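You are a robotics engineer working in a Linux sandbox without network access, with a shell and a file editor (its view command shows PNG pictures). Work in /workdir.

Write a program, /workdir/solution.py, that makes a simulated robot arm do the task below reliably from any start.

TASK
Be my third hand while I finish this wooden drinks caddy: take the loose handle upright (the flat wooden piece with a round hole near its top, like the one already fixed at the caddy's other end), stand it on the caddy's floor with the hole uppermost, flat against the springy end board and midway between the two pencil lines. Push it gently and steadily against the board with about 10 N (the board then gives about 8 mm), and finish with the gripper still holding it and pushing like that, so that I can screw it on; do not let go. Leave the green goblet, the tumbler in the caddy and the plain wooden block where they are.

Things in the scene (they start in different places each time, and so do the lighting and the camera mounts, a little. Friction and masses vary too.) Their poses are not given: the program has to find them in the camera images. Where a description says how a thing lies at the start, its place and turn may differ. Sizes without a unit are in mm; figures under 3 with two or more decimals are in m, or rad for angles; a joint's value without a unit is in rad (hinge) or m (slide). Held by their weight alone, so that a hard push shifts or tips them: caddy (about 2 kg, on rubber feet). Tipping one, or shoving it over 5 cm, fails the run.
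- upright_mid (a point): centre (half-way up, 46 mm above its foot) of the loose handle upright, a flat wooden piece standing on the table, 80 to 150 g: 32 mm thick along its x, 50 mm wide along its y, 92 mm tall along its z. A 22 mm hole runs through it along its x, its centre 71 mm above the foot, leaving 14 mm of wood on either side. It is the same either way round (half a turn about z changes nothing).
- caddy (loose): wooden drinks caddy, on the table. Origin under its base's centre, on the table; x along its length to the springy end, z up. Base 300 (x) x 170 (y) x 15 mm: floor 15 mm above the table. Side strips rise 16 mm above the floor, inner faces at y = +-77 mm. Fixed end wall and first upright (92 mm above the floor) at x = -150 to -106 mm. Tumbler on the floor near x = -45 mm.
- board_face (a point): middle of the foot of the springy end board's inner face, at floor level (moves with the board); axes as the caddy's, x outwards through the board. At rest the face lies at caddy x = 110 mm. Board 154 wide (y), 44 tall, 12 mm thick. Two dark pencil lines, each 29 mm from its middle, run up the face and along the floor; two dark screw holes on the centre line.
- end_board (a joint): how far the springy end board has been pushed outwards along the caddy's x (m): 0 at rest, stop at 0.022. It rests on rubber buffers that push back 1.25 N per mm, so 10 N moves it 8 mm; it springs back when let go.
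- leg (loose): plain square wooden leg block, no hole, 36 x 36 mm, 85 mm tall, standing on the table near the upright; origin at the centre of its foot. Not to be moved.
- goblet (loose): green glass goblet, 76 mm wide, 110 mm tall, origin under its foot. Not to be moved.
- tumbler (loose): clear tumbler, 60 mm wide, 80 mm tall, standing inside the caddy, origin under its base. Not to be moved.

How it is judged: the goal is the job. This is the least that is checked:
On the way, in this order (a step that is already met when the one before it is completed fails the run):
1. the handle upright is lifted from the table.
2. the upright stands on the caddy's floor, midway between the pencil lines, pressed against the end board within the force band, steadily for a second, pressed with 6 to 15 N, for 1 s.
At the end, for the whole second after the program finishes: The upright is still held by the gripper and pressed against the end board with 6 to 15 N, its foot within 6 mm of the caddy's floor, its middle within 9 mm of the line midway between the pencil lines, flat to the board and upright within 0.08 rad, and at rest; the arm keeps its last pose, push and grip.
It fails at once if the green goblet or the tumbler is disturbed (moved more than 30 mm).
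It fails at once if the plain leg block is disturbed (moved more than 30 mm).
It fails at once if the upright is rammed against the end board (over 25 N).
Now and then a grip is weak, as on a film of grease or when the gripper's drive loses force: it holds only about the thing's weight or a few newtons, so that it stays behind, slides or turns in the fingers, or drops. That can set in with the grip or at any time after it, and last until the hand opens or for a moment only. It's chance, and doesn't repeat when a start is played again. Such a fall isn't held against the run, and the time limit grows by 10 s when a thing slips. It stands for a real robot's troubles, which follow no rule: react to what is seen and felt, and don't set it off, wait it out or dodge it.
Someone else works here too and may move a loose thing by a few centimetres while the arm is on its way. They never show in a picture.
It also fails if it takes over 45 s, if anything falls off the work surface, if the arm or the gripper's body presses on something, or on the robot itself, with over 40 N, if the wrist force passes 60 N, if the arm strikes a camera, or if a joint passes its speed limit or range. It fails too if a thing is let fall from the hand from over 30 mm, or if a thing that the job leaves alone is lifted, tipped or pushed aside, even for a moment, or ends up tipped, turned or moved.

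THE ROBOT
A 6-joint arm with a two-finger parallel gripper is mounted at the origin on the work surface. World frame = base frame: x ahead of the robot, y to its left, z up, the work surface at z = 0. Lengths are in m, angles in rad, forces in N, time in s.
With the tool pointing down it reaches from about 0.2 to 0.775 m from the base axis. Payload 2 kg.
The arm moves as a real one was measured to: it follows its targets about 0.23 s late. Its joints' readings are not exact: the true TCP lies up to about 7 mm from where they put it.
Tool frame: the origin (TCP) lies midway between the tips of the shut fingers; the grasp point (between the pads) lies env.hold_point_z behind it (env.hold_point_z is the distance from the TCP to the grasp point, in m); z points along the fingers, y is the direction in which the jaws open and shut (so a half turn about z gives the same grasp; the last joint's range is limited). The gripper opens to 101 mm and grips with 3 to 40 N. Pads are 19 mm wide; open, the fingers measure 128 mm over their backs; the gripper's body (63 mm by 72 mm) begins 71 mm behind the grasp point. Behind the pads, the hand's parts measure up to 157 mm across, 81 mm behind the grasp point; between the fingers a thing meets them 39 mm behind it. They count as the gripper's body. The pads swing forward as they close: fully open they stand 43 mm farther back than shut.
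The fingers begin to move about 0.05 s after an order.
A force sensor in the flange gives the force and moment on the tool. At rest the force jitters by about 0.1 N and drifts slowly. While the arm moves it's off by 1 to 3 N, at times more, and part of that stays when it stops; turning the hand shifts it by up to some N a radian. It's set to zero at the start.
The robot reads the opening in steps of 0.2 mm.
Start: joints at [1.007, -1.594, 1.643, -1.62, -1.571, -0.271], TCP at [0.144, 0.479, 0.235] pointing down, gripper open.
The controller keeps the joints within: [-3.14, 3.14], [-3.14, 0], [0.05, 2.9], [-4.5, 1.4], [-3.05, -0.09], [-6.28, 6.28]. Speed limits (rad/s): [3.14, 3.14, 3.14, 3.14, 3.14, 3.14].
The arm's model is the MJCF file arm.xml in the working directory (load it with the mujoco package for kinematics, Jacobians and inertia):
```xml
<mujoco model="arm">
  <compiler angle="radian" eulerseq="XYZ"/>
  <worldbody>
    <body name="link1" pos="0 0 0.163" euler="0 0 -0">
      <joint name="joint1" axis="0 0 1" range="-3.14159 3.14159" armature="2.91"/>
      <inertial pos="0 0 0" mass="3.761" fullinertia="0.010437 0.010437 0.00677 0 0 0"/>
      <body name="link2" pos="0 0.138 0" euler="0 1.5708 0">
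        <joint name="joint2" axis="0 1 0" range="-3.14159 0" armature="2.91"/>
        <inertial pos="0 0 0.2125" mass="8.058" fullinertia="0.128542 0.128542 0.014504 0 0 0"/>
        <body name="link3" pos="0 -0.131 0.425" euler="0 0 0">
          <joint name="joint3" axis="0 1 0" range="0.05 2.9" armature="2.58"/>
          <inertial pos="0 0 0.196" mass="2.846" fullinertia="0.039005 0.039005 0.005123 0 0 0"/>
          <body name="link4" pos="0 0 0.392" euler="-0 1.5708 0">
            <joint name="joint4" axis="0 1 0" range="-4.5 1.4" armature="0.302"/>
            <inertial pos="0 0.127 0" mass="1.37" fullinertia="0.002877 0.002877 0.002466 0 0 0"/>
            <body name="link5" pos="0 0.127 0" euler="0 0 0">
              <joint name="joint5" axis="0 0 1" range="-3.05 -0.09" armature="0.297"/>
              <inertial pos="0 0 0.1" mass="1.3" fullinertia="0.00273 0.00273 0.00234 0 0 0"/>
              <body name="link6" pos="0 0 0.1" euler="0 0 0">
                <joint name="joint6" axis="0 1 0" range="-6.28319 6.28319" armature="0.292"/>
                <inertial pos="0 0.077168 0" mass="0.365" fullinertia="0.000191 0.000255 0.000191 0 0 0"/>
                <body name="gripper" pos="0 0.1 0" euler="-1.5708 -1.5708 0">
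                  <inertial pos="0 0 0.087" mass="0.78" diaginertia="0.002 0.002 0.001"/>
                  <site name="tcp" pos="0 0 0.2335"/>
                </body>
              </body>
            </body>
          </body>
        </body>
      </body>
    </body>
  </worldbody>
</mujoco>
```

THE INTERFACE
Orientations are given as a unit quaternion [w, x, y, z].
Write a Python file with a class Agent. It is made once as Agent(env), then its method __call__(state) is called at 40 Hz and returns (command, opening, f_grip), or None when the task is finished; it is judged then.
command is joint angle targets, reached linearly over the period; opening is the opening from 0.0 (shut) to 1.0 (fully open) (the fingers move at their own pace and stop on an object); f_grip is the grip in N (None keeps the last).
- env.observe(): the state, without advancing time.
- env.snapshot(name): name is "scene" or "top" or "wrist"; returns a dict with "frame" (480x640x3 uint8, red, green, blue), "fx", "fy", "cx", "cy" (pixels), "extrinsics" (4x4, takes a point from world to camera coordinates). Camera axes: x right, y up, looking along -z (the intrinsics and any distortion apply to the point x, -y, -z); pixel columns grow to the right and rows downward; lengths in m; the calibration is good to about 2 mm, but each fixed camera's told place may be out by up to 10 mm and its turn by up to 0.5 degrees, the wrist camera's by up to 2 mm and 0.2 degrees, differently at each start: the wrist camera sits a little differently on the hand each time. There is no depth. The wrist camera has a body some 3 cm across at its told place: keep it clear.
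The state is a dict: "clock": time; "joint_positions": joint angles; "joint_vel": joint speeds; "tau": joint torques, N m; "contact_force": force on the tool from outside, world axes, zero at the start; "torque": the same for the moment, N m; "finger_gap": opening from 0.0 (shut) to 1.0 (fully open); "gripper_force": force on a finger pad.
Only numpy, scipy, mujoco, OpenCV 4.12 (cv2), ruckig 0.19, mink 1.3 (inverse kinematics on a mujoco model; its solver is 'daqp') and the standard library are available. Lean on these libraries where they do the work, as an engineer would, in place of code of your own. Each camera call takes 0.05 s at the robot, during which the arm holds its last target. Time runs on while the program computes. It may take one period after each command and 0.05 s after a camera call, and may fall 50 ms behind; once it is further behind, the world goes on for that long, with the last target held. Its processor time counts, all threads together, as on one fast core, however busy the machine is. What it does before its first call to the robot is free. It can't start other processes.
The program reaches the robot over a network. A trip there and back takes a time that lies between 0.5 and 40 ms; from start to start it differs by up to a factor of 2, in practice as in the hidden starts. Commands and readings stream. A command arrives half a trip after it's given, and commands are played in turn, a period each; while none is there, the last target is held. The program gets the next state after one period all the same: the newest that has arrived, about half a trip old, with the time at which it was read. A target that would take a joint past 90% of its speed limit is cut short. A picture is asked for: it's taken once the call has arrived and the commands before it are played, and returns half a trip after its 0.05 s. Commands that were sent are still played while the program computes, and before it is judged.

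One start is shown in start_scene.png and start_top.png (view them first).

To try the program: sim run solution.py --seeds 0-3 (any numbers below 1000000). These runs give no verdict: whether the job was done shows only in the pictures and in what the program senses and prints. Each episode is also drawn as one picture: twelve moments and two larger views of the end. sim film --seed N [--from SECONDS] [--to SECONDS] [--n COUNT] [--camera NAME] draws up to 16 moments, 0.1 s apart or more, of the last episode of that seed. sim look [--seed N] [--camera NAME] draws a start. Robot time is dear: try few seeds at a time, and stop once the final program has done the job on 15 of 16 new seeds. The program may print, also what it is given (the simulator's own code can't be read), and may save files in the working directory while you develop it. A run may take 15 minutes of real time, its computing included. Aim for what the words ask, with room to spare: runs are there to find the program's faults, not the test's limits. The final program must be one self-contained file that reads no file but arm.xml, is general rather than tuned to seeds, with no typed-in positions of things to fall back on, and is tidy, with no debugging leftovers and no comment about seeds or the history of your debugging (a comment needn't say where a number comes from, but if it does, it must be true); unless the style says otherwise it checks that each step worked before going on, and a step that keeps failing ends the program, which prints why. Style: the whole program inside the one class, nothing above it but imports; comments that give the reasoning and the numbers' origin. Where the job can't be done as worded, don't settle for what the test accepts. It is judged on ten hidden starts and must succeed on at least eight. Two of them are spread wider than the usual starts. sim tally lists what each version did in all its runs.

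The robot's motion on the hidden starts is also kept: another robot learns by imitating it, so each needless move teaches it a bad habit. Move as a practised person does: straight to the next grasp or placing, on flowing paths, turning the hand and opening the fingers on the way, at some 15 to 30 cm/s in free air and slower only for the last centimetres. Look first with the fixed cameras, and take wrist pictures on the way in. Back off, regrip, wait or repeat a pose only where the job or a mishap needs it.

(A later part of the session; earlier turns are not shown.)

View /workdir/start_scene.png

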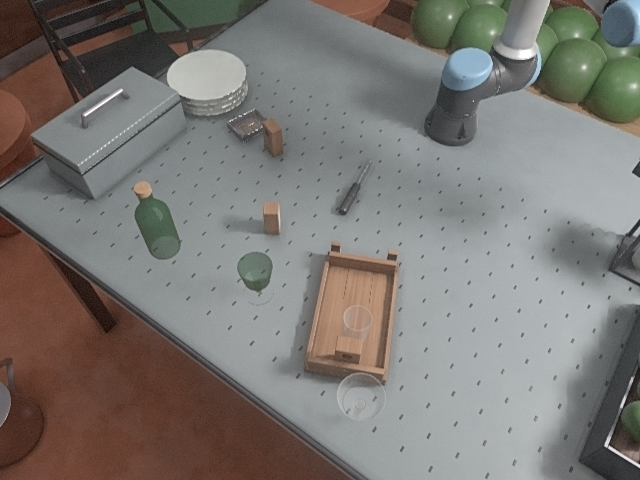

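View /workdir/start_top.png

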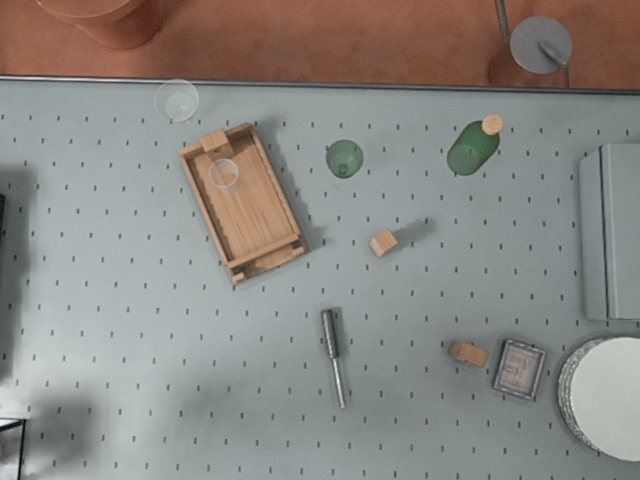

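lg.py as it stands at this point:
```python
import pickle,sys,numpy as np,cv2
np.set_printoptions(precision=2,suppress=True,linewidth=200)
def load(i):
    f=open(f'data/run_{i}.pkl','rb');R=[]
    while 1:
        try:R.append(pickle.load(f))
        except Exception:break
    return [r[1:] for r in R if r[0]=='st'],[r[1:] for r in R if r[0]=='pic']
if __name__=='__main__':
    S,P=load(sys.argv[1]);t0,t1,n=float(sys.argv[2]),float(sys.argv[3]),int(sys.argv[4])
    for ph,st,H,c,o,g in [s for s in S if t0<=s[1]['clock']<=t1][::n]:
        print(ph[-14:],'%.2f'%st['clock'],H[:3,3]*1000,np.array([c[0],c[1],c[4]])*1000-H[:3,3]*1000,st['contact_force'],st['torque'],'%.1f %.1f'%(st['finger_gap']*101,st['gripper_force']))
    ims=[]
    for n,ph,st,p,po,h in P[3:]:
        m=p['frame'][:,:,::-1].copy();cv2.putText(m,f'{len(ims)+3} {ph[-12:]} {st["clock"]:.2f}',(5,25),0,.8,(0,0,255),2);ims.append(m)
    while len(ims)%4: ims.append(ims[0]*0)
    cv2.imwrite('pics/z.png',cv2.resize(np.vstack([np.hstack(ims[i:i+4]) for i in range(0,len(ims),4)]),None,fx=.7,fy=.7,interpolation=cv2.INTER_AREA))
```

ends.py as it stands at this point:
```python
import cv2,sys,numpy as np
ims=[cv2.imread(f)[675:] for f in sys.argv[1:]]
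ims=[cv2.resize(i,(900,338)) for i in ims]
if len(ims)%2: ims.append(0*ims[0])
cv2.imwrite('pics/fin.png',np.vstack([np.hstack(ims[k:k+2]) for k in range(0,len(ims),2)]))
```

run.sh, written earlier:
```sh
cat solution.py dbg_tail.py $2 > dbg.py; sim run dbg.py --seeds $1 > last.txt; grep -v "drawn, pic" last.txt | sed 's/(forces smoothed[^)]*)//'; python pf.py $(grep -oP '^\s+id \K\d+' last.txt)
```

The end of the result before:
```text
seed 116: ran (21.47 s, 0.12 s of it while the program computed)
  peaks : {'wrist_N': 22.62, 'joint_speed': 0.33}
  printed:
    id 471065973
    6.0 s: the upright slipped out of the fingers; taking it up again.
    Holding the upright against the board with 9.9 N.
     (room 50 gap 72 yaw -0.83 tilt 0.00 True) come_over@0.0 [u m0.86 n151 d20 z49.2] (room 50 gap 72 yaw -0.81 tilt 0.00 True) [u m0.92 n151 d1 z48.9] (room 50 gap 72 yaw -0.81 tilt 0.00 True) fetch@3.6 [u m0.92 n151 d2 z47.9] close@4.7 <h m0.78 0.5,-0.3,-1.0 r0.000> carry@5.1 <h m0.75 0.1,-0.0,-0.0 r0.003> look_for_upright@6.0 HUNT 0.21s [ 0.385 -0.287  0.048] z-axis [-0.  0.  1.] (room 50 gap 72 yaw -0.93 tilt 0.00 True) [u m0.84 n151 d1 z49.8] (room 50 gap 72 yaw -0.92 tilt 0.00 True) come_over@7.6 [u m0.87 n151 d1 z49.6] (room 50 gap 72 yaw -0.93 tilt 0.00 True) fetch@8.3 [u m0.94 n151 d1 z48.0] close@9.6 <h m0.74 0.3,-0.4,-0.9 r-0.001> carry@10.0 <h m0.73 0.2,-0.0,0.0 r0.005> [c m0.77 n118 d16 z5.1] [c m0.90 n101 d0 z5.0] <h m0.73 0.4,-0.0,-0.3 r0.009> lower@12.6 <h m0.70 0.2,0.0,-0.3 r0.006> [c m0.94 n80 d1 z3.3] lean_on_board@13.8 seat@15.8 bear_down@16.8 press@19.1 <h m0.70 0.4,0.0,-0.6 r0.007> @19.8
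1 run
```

```bash
cd /workdir && sed -i 's/s.z0+.008/s.z0+.005/' inj_lift.py && sh run.sh 116 inj_lift.py; python lg.py $(grep -oP '^\s+id \K\d+' last.txt) 5.2 6.6 2
```

```text
seed 116: ran (19.11 s, 0.07 s of it while the program computed)
  peaks : {'wrist_N': 22.43, 'joint_speed': 0.33}
  printed:
    id 475903362
    6.5 s: the grip went weak at the lift; taking it up again.
    Holding the upright against the board with 9.8 N.
     (room 50 gap 72 yaw -0.83 tilt 0.00 True) come_over@0.0 [u m0.86 n151 d20 z49.2] (room 50 gap 72 yaw -0.81 tilt 0.00 True) [u m0.91 n151 d1 z49.0] (room 50 gap 72 yaw -0.81 tilt 0.00 True) fetch@3.6 [u m0.92 n151 d2 z47.9] close@4.8 <h m0.76 0.5,-0.3,-1.0 r-0.000> carry@5.1 put_back@5.6 release@5.9 [u m0.91 n151 d1 z48.6] (room 50 gap 72 yaw -0.82 tilt 0.00 True) fetch@6.5 close@7.4 <h m0.79 0.8,-0.3,-0.3 r-0.000> carry@7.7 <h m0.77 0.1,0.0,-0.0 r0.003> [c m0.79 n114 d16 z5.4] [c m0.90 n101 d0 z5.2] <h m0.72 0.3,0.0,-0.4 r0.008> lower@10.2 <h m0.72 0.2,0.0,-0.4 r0.004> [c m0.94 n81 d1 z3.3] lean_on_board@11.5 seat@13.4 bear_down@14.4 press@16.7 <h m0.71 0.4,0.0,-0.6 r0.006> @17.5
1 run
carry 5.22 [ 391.74 -273.07   51.31] [-0.2   0.27  0.19] [-5.01 -2.58  6.02] [0.17 0.12 0.03] 49.5 40.1
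carry 5.27 [ 391.75 -273.08   51.32] [-0.2   0.27  2.23] [-5.13 -2.46  5.98] [0.18 0.13 0.02] 49.5 40.2
carry 5.32 [ 391.74 -273.07   51.32] [-0.19  0.27  6.02] [-5.   -2.78  5.28] [0.11 0.07 0.03] 49.5 40.2
carry 5.37 [ 391.67 -272.98   51.38] [-0.12  0.18 11.5 ] [-4.75 -3.59  0.11] [-0.08 -0.13  0.04] 49.5 39.8
carry 5.42 [ 391.5  -272.75   51.72] [ 0.05 -0.05 18.46] [-4.98 -2.92 -0.82] [ 0.04 -0.07  0.04] 49.5 39.7
carry 5.47 [ 391.42 -272.65   52.98] [ 0.12 -0.15 26.15] [-5.61 -3.06 -1.41] [ 0.03 -0.08  0.04] 49.5 39.7
carry 5.52 [ 391.39 -272.63   55.37] [ 0.15 -0.18 33.65] [-5.43 -3.24 -1.25] [ 0.03 -0.08  0.04] 49.5 39.7
carry/put_back 5.57 [ 391.4  -272.64   59.06] [ 0.14 -0.16 34.95] [-5.74 -3.87 -2.21] [ 0.03 -0.09  0.04] 49.5 39.7
carry/put_back 5.62 [ 391.44 -272.68   64.17] [ 0.11 -0.12 29.84] [-6.26 -2.77 -0.91] [ 0.03 -0.1   0.03] 49.5 39.7
carry/put_back 5.67 [ 391.54 -272.83   70.6 ] [ 0.    0.02 23.41] [-6.31 -2.32  0.28] [ 0.04 -0.1   0.04] 52.2 0.0
carry/put_back 5.72 [ 391.75 -273.07   77.16] [-0.21  0.26 16.85] [-4.67 -1.97 -0.45] [-0.25  0.09  0.05] 52.5 1.4
carry/put_back 5.77 [ 391.82 -273.18   82.42] [-0.27  0.38 11.59] [-4.79 -2.2   0.53] [ 0.18 -0.2   0.03] 52.5 0.0
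carry/put_back 5.82 [ 391.81 -273.15   86.21] [-0.26  0.35  7.8 ] [-6.22 -3.73 -0.56] [-0.01 -0.05  0.04] 52.5 0.1
t_back/release 5.87 [ 391.76 -273.09   88.85] [-0.22  0.28  5.16] [-5.64 -2.73 -0.03] [ 0.03 -0.09  0.04] 52.5 0.0
t_back/release 6.00 [ 391.64 -272.91   92.35] [-0.1   0.11  1.66] [-6.01 -3.68 -0.37] [ 0.03 -0.1   0.03] 44.3 0.0
t_back/release 6.05 [ 391.61 -272.87   92.93] [-0.06  0.06  1.08] [-5.67 -3.59 -0.37] [ 0.04 -0.09  0.04] 41.2 0.0
t_back/release 6.10 [ 391.59 -272.85   93.31] [-0.04  0.04  0.7 ] [-5.5  -3.27 -0.32] [ 0.04 -0.09  0.04] 47.2 0.0
t_back/release 6.15 [ 391.57 -272.84   93.56] [-0.03  0.04  0.45] [-5.45 -3.46 -0.09] [ 0.05 -0.08  0.03] 53.6 0.0
t_back/release 6.20 [ 391.56 -272.83   93.72] [-0.02  0.02  0.29] [-5.01 -3.13 -0.15] [ 0.04 -0.08  0.04] 59.9 0.0
t_back/release 6.25 [ 391.56 -272.83   93.83] [-0.01  0.02  0.19] [-4.97 -3.12 -0.16] [ 0.02 -0.09  0.03] 65.1 0.0
t_back/release 6.30 [ 391.57 -272.83   93.9 ] [-0.03  0.03  0.11] [-5.06 -2.81 -0.29] [ 0.03 -0.08  0.04] 65.5 0.0
t_back/release 6.35 [ 391.55 -272.82   93.94] [-0.    0.01  0.07] [-5.23 -2.88 -0.37] [ 0.03 -0.08  0.03] 65.5 0.0
t_back/release 6.40 [ 391.55 -272.8    93.96] [-0.   -0.    0.05] [-4.96 -3.04 -0.29] [ 0.03 -0.09  0.03] 65.5 0.0
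fetch 6.45 [ 391.55 -272.81   93.98] [-0.01 -0.01  0.01] [-4.97 -2.6  -0.58] [ 0.03 -0.09  0.03] 65.5 0.0
fetch 6.58 [ 391.54 -272.81   93.99] [-0.04 -0.31 -0.57] [-5.07 -2.86 -0.57] [ 0.03 -0.08  0.04] 65.5 0.0
```

```bash
cd /workdir && cat > inj_room.py <<'E'

_B2=Agent
class Agent(_B2):
    def choose_grasp(s):
        g=_B2.choose_grasp(s)
        if not g.final:
            pose=s.poses['upright'];tcp=s.apply(pose,[0,0,.003])
            for t in(0,np.pi):
                hand=s.tool_pose(tcp,s.yaw(pose)+t);parts=s.hand_shape(.062)
                pts=s.apply(hand,(parts[:,:,None]+parts[:,None]).reshape(-1,3)/2);th=s.obstacles()
                room=np.maximum(cdist(pts[:,:2],th[:,:2]),pts[:,2:]-th[:,2]);i,j=np.unravel_index(room.argmin(),room.shape)
                print('room',round(room.min()*1000,1),'part',i//64,'pt z',pts[i,2].round(3),'thing in caddy frame',s.apply(np.linalg.inv(s.poses['caddy']),th[j]).round(3),'glass' if j<len(s.glassware) else '', 'upright',s.apply(np.linalg.inv(s.poses['caddy']),tcp).round(3))
        return g
E
sh run.sh 117 inj_room.py;python lg.py $(grep -oP '^\s+id \K\d+' last.txt) 0 0 2
```

View /workdir/pics/z.png

```text
seed 117: ran (22.62 s, 0.05 s of it while the program computed)
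  peaks : {'wrist_N': 11.35, 'joint_speed': 0.45}; upsets: ['upright was moved 29 mm at 2.8 s']
  printed:
    id 481411043
    room 1.5 part 1 pt z 0.101 thing in caddy frame [-0.085  0.15   0.11 ] glass upright [-0.028  0.127  0.046]
    room 1.5 part 4 pt z 0.101 thing in caddy frame [-0.085  0.15   0.11 ] glass upright [-0.028  0.127  0.046]
    room 2.7 part 1 pt z 0.103 thing in caddy frame [-0.066  0.17   0.11 ] glass upright [-0.025  0.123  0.048]
    room 2.7 part 4 pt z 0.103 thing in caddy frame [-0.066  0.17   0.11 ] glass upright [-0.025  0.123  0.048]
    Holding the upright against the board with 10.0 N.
     (room 7 gap 62 yaw 0.85 tilt 0.00 True) come_over@0.0 [u m0.74 n151 d32 z43.4] (room 13 gap 54 yaw -0.70 tilt 0.00 False) [u m0.91 n99 d4 z45.0] [l m0.96 n88 d12 z-0.2] (room 12 gap 48 yaw -0.72 tilt 0.00 False) fetch@4.7 [u m0.74 n93 d1 z44.0] close@5.9 <h m0.67 0.3,-0.3,-2.6 r0.008> stand_up@6.2 touch_down@8.0 TOUCH+2.8 release@9.1 [u m0.47 n72 d-1 z44.8] stand_up@9.6 (room 11 gap 72 yaw 0.02 tilt -0.00 True) come_over@10.4 [u m0.55 n104 d-1 z47.5] [u m0.66 n113 d1 z47.2] [l m0.96 n139 d1 z-2.5] (room 12 gap 72 yaw 0.06 tilt 0.00 True) fetch@11.9 [u m0.89 n120 d2 z48.3] close@13.3 <h m0.80 0.5,0.7,-0.9 r-0.008> carry@13.7 <h m0.73 0.5,0.0,-0.0 r0.010> [c m0.96 n113 d16 z2.8] [c m0.94 n96 d1 z3.1] <h m0.79 0.0,0.0,0.3 r0.002> lower@15.4 <h m0.76 -0.1,0.0,0.4 r0.003> [c m0.95 n80 d0 z3.2] lean_on_board@16.6 seat@18.5 bear_down@19.7 press@20.3 <h m0.74 0.1,-0.0,0.7 r0.021> @21.0
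1 run
etch/come_over 0.00 [144.31 478.72 234.99] [ 0.01 -0.02 -0.02] [0. 0. 0.] [-0.    0.01 -0.01] 100.9 0.0
```

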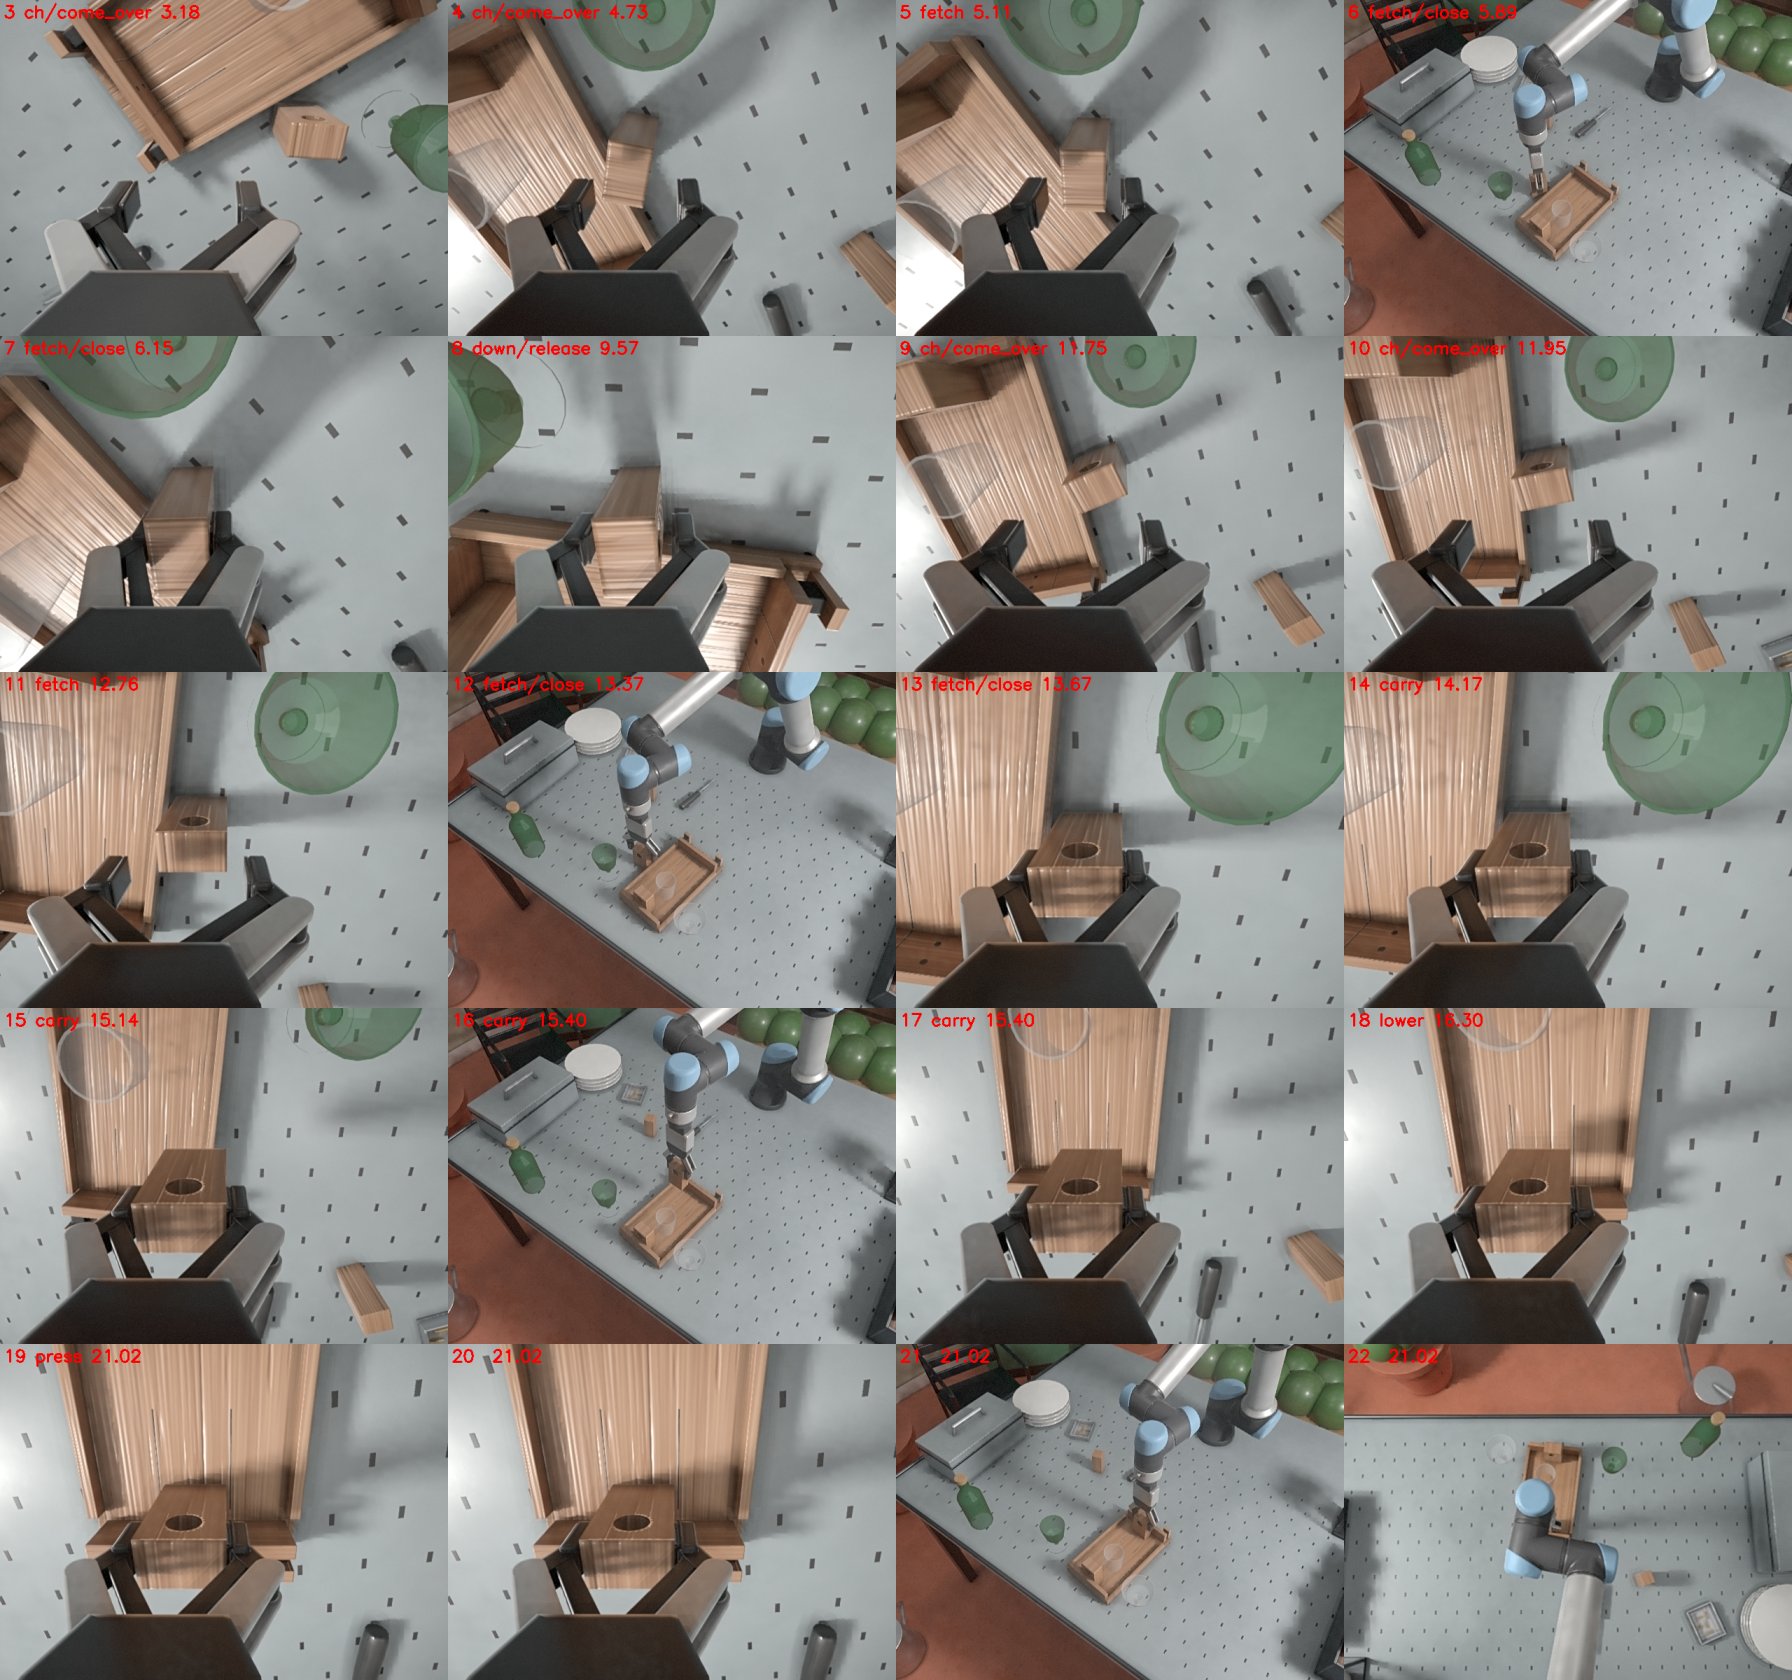

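```bash
cd /workdir && awk 'length>120' solution.py | wc -l; md5sum solution.py; sim run solution.py --seeds 120-125 > last.txt; grep -v drawn last.txt | sed 's/(forces smoothed[^)]*)//'; python ends.py $(grep -oP 'picture: \K\S+' last.txt)
```

View /workdir/pics/fin.png

```text
0
e77799e16de46ca53844959b13dca3b0  solution.py
seed 120: ran (15.78 s, 0.12 s of it while the program computed)
  peaks : {'wrist_N': 10.98, 'joint_speed': 0.47}
  printed:
    Holding the upright against the board with 10.0 N.
seed 121: ran (15.82 s, 0.11 s of it while the program computed)
  peaks : {'wrist_N': 12.28, 'joint_speed': 0.45}; upsets: ['upright was moved 15 mm at 3.6 s']
  printed:
    Holding the upright against the board with 10.0 N.
seed 122: ran (17.61 s, 0.06 s of it while the program computed)
  peaks : {'wrist_N': 12.43, 'joint_speed': 0.61}; upsets: ['upright was moved 25 mm at 3.0 s']
  printed:
    10.5 s: the grip did not carry the push; taking it up again.
    Holding the upright against the board with 10.0 N.
seed 123: ran (13.91 s, 0.08 s of it while the program computed)
  peaks : {'wrist_N': 12.07, 'joint_speed': 0.47}; upsets: ['upright was moved 18 mm at 2.3 s']
  printed:
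    Holding the upright against the board with 10.0 N.
seed 124: ran (16.05 s, 0.07 s of it while the program computed)
  peaks : {'wrist_N': 12.44, 'joint_speed': 0.27}
  printed:
    Holding the upright against the board with 10.0 N.
seed 125: ran (14.92 s, 0.05 s of it while the program computed)
  peaks : {'wrist_N': 11.25, 'joint_speed': 0.53}; upsets: ['upright was moved 32 mm at 3.2 s']
  printed:
    Holding the upright against the board with 10.0 N.
6 run
```

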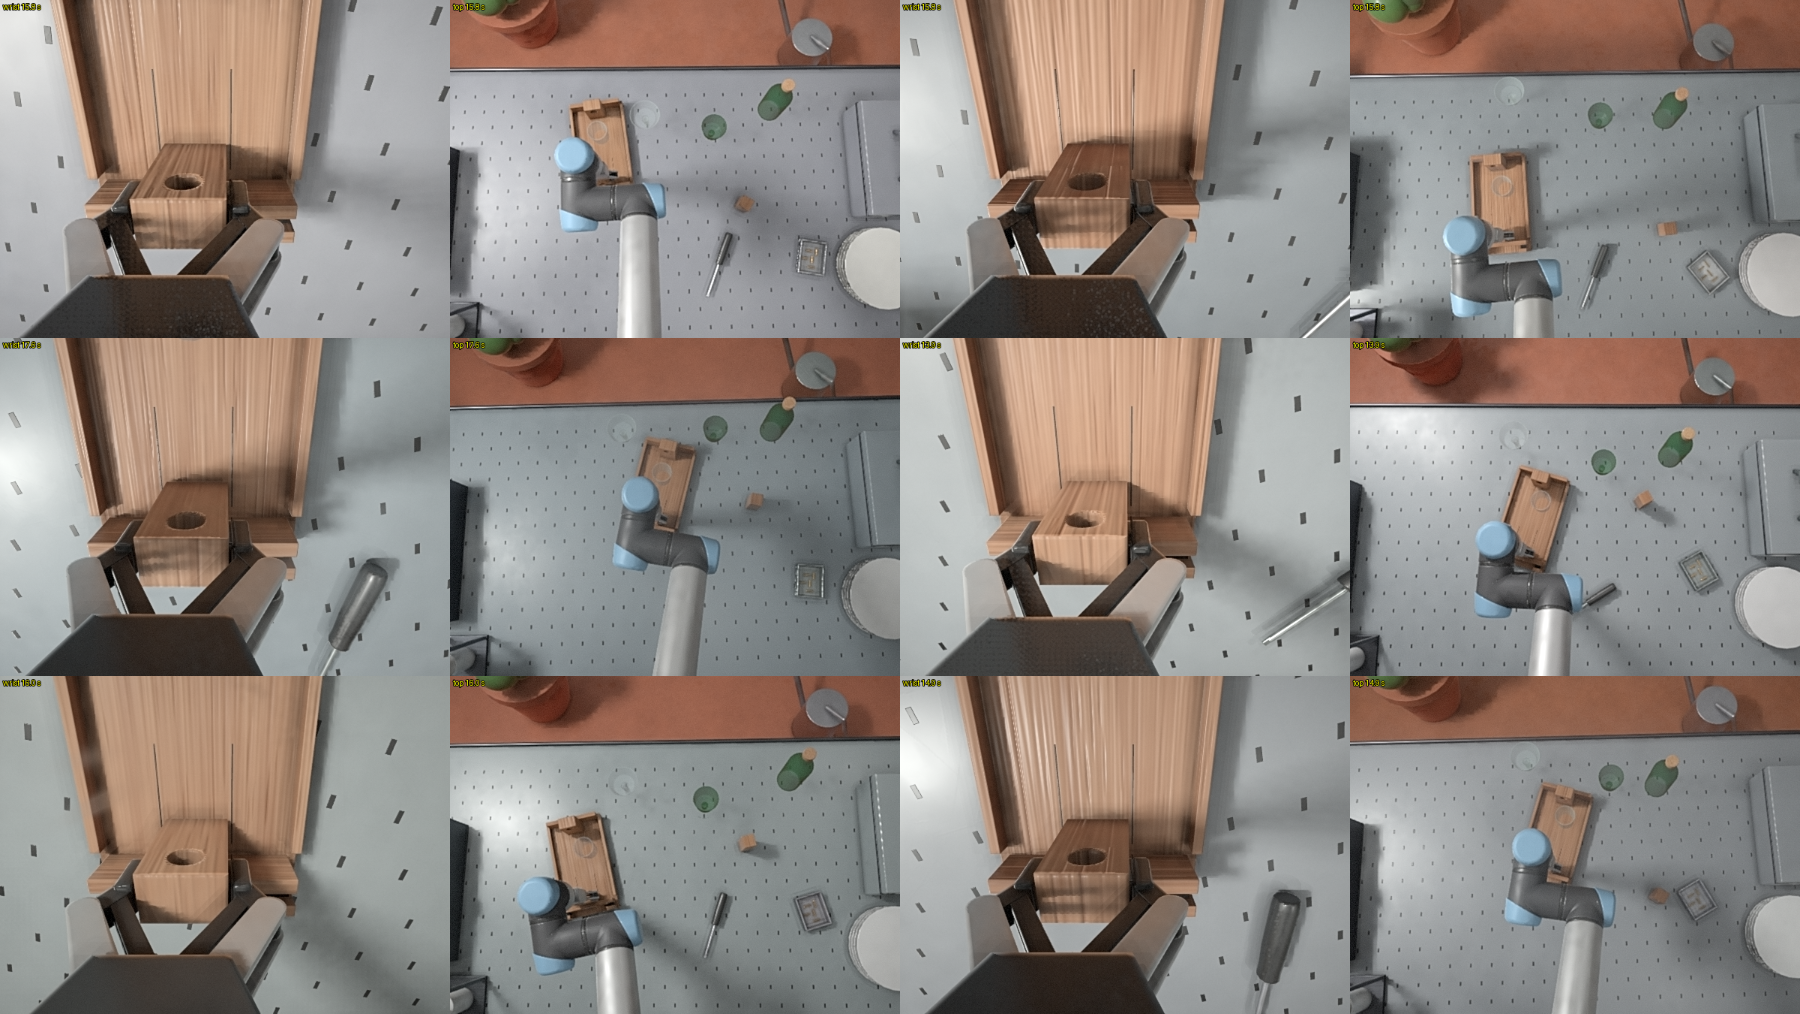

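```bash
cd /workdir && sim run solution.py --seeds 126-130 > last.txt; grep -v drawn last.txt | sed 's/(forces smoothed[^)]*)//'; python ends.py $(grep -oP 'picture: \K\S+' last.txt)
```

View /workdir/pics/fin.png

```text
seed 126: ran (14.42 s)
  peaks : {'wrist_N': 12.88, 'joint_speed': 0.26}; upsets: ['upright was moved 18 mm at 3.1 s']
  printed:
    Holding the upright against the board with 10.0 N.
seed 127: ran (13.72 s, 0.07 s of it while the program computed)
  peaks : {'wrist_N': 14.14, 'joint_speed': 0.54}
  printed:
    Holding the upright against the board with 10.1 N.
seed 128: ran (16.06 s, 0.07 s of it while the program computed)
  peaks : {'wrist_N': 20.97, 'joint_speed': 0.43}
  printed:
    Holding the upright against the board with 9.9 N.
seed 129: ran (14.94 s, 0.07 s of it while the program computed)
  peaks : {'wrist_N': 12.93, 'joint_speed': 0.27}
  printed:
    Holding the upright against the board with 10.1 N.
seed 130: ran (15.07 s, 0.06 s of it while the program computed)
  peaks : {'wrist_N': 13.32, 'joint_speed': 0.28}; upsets: ['upright was moved 34 mm at 3.1 s']
  printed:
    Holding the upright against the board with 10.0 N.
5 run
```

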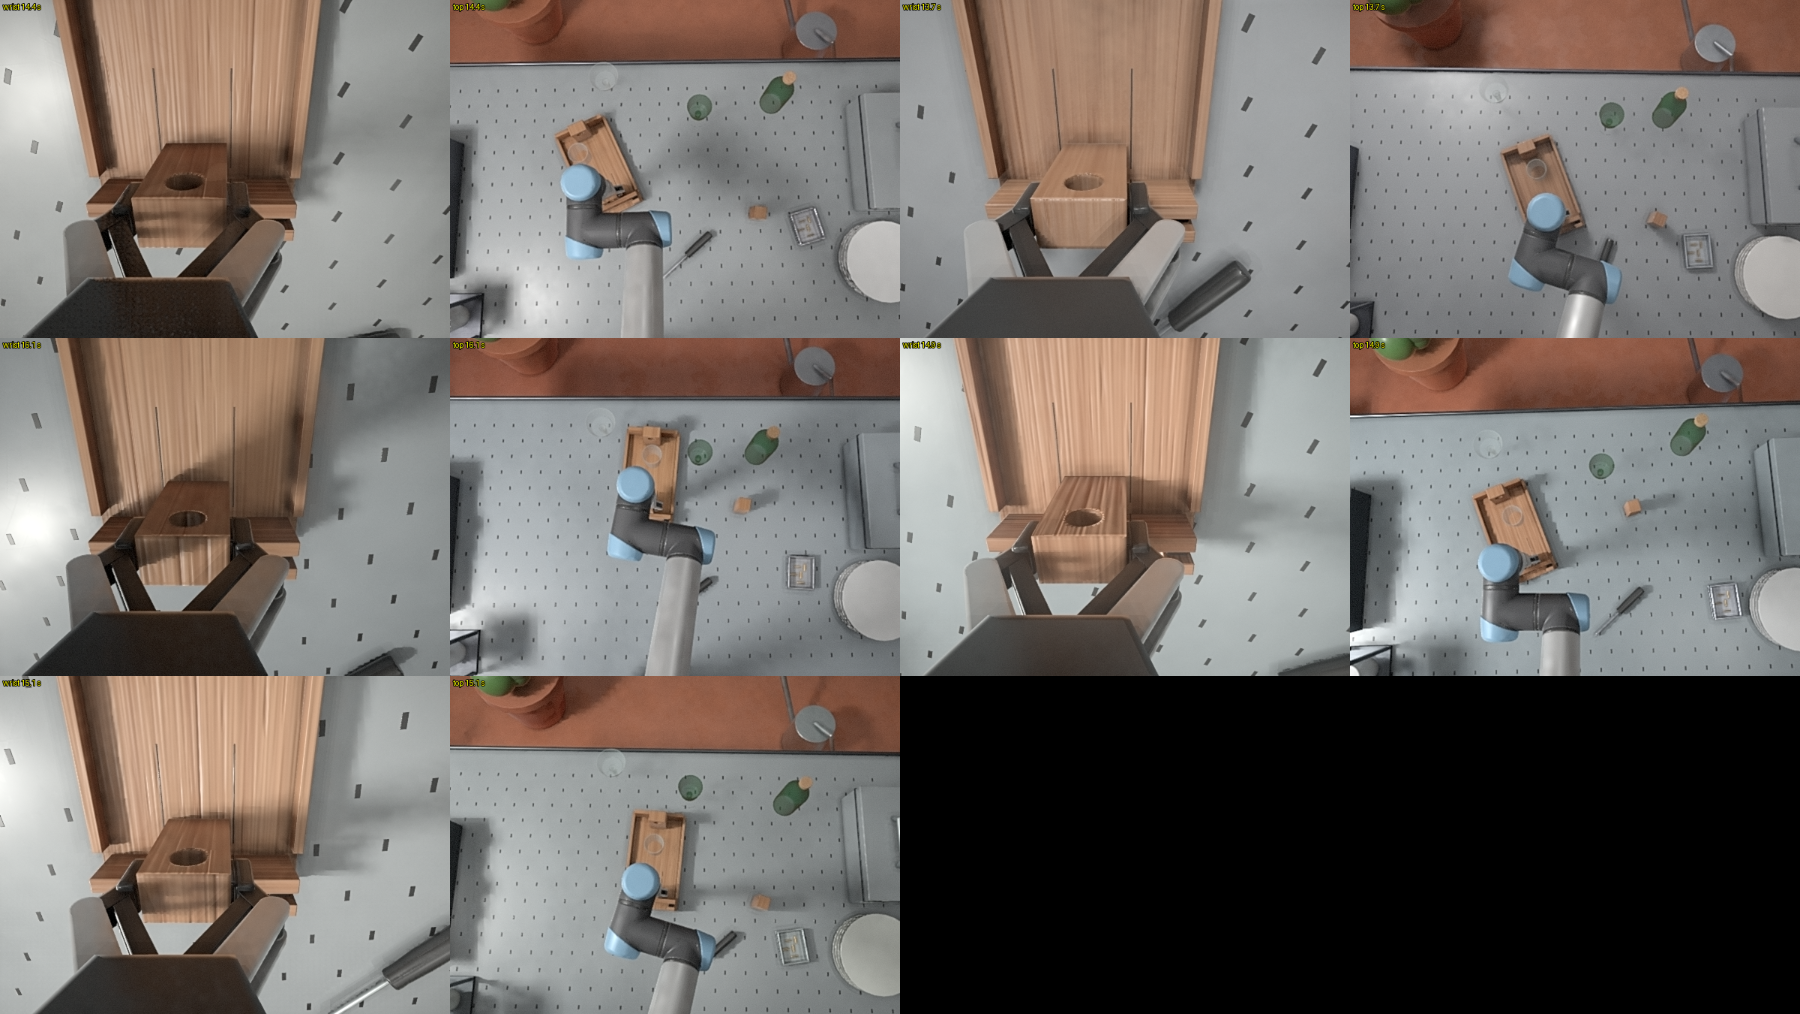

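```bash
cd /workdir && sim run solution.py --seeds 131-135 > last.txt; grep -v drawn last.txt | sed 's/(forces smoothed[^)]*)//'; python ends.py $(grep -oP 'picture: \K\S+' last.txt); sim tally | tail -12
```

View /workdir/pics/fin.png

```text
seed 131: ran (15.79 s, 0.07 s of it while the program computed)
  peaks : {'wrist_N': 12.87, 'joint_speed': 0.25}
  printed:
    Holding the upright against the board with 9.9 N.
seed 132: ran (15.43 s, 0.07 s of it while the program computed)
  peaks : {'wrist_N': 11.82, 'joint_speed': 0.27}
  printed:
    Holding the upright against the board with 10.0 N.
seed 133: ran (14.37 s, 0.12 s of it while the program computed)
  peaks : {'wrist_N': 11.78, 'joint_speed': 0.31}; upsets: ['upright was moved 21 mm at 2.6 s']
  printed:
    Holding the upright against the board with 10.1 N.
seed 134: ran (15.26 s, 0.11 s of it while the program computed)
  peaks : {'wrist_N': 12.74, 'joint_speed': 0.38}; upsets: ['upright was moved 31 mm at 3.4 s']
  printed:
    Holding the upright against the board with 10.0 N.
seed 135: ran (14.79 s, 0.07 s of it while the program computed)
  peaks : {'wrist_N': 13.73, 'joint_speed': 0.27}
  printed:
    Holding the upright against the board with 10.1 N.
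5 run
version 17, dbg.py: 1 runs, on seeds 21; peak wrist force 13 N, highest fall 8 mm, largest shift of a thing to be left alone 0 mm
version 18, dbg.py: 1 runs, on seeds 22; peak wrist force 4 N, highest fall 78 mm, largest shift of a thing to be left alone 0 mm
version 19, dbg.py: 1 runs, on seeds 23; peak wrist force 14 N, highest fall 0 mm, largest shift of a thing to be left alone 0 mm
version 20, dbg.py: 2 runs, on seeds 19,22; peak wrist force 22 N, highest fall 77 mm, largest shift of a thing to be left alone 2 mm
version 21, dbg.py: 1 runs, on seeds 23; peak wrist force 14 N, highest fall 0 mm, largest shift of a thing to be left alone 0 mm
version 22, dbg.py: 4 runs, on seeds 100-103; peak wrist force 13 N, highest fall 0 mm, largest shift of a thing to be left alone 2 mm
version 23, dbg.py: 6 runs, on seeds 102,104-107,110; peak wrist force 22 N, highest fall 0 mm, largest shift of a thing to be left alone 2 mm
version 24, solution.py: 12 runs, on seeds 108-119; peak wrist force 67 N, highest fall 4 mm, largest shift of a thing to be left alone 2 mm
version 25, dbg.py: 1 runs, on seeds 116; peak wrist force 23 N, highest fall 20 mm, largest shift of a thing to be left alone 2 mm
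version 26, dbg.py: 1 runs, on seeds 116; peak wrist force 22 N, highest fall 7 mm, largest shift of a thing to be left alone 2 mm
version 27, dbg.py: 1 runs, on seeds 117; peak wrist force 11 N, highest fall 0 mm, largest shift of a thing to be left alone 0 mm
version 28, solution.py as it stands: 16 runs, on seeds 120-135; peak wrist force 21 N, highest fall 0 mm, largest shift of a thing to be left alone 2 mm
```

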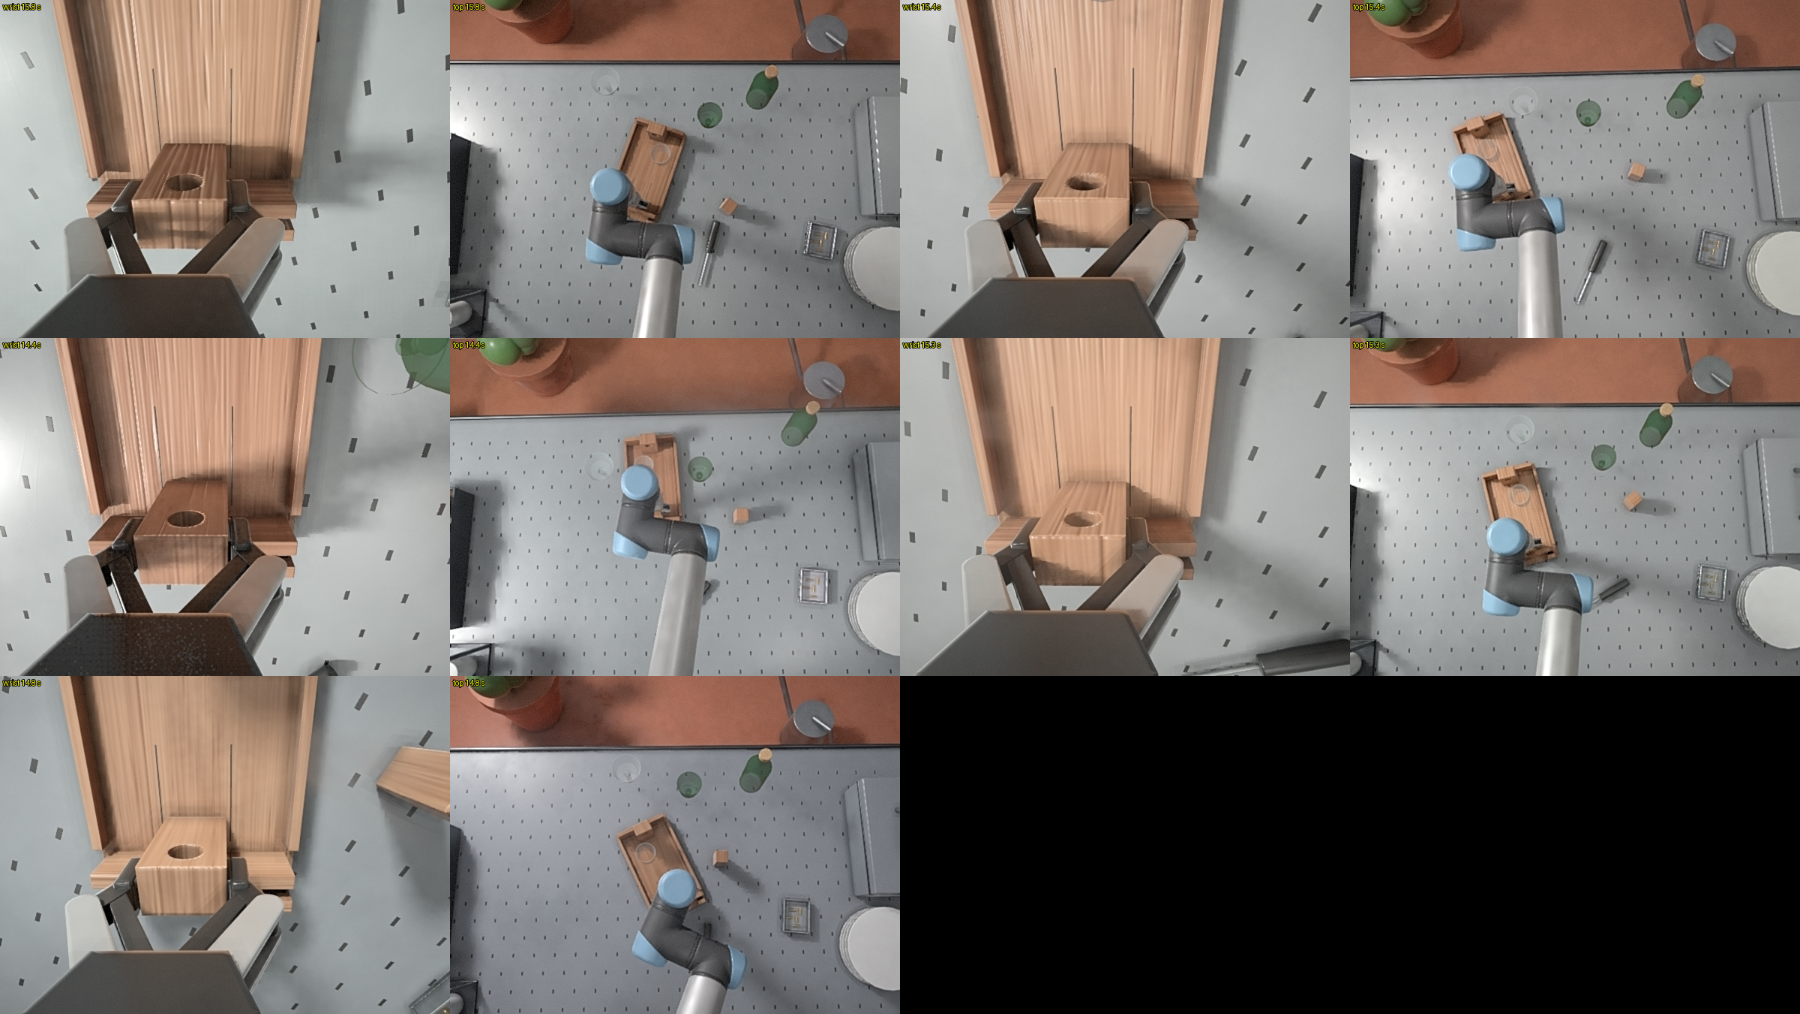

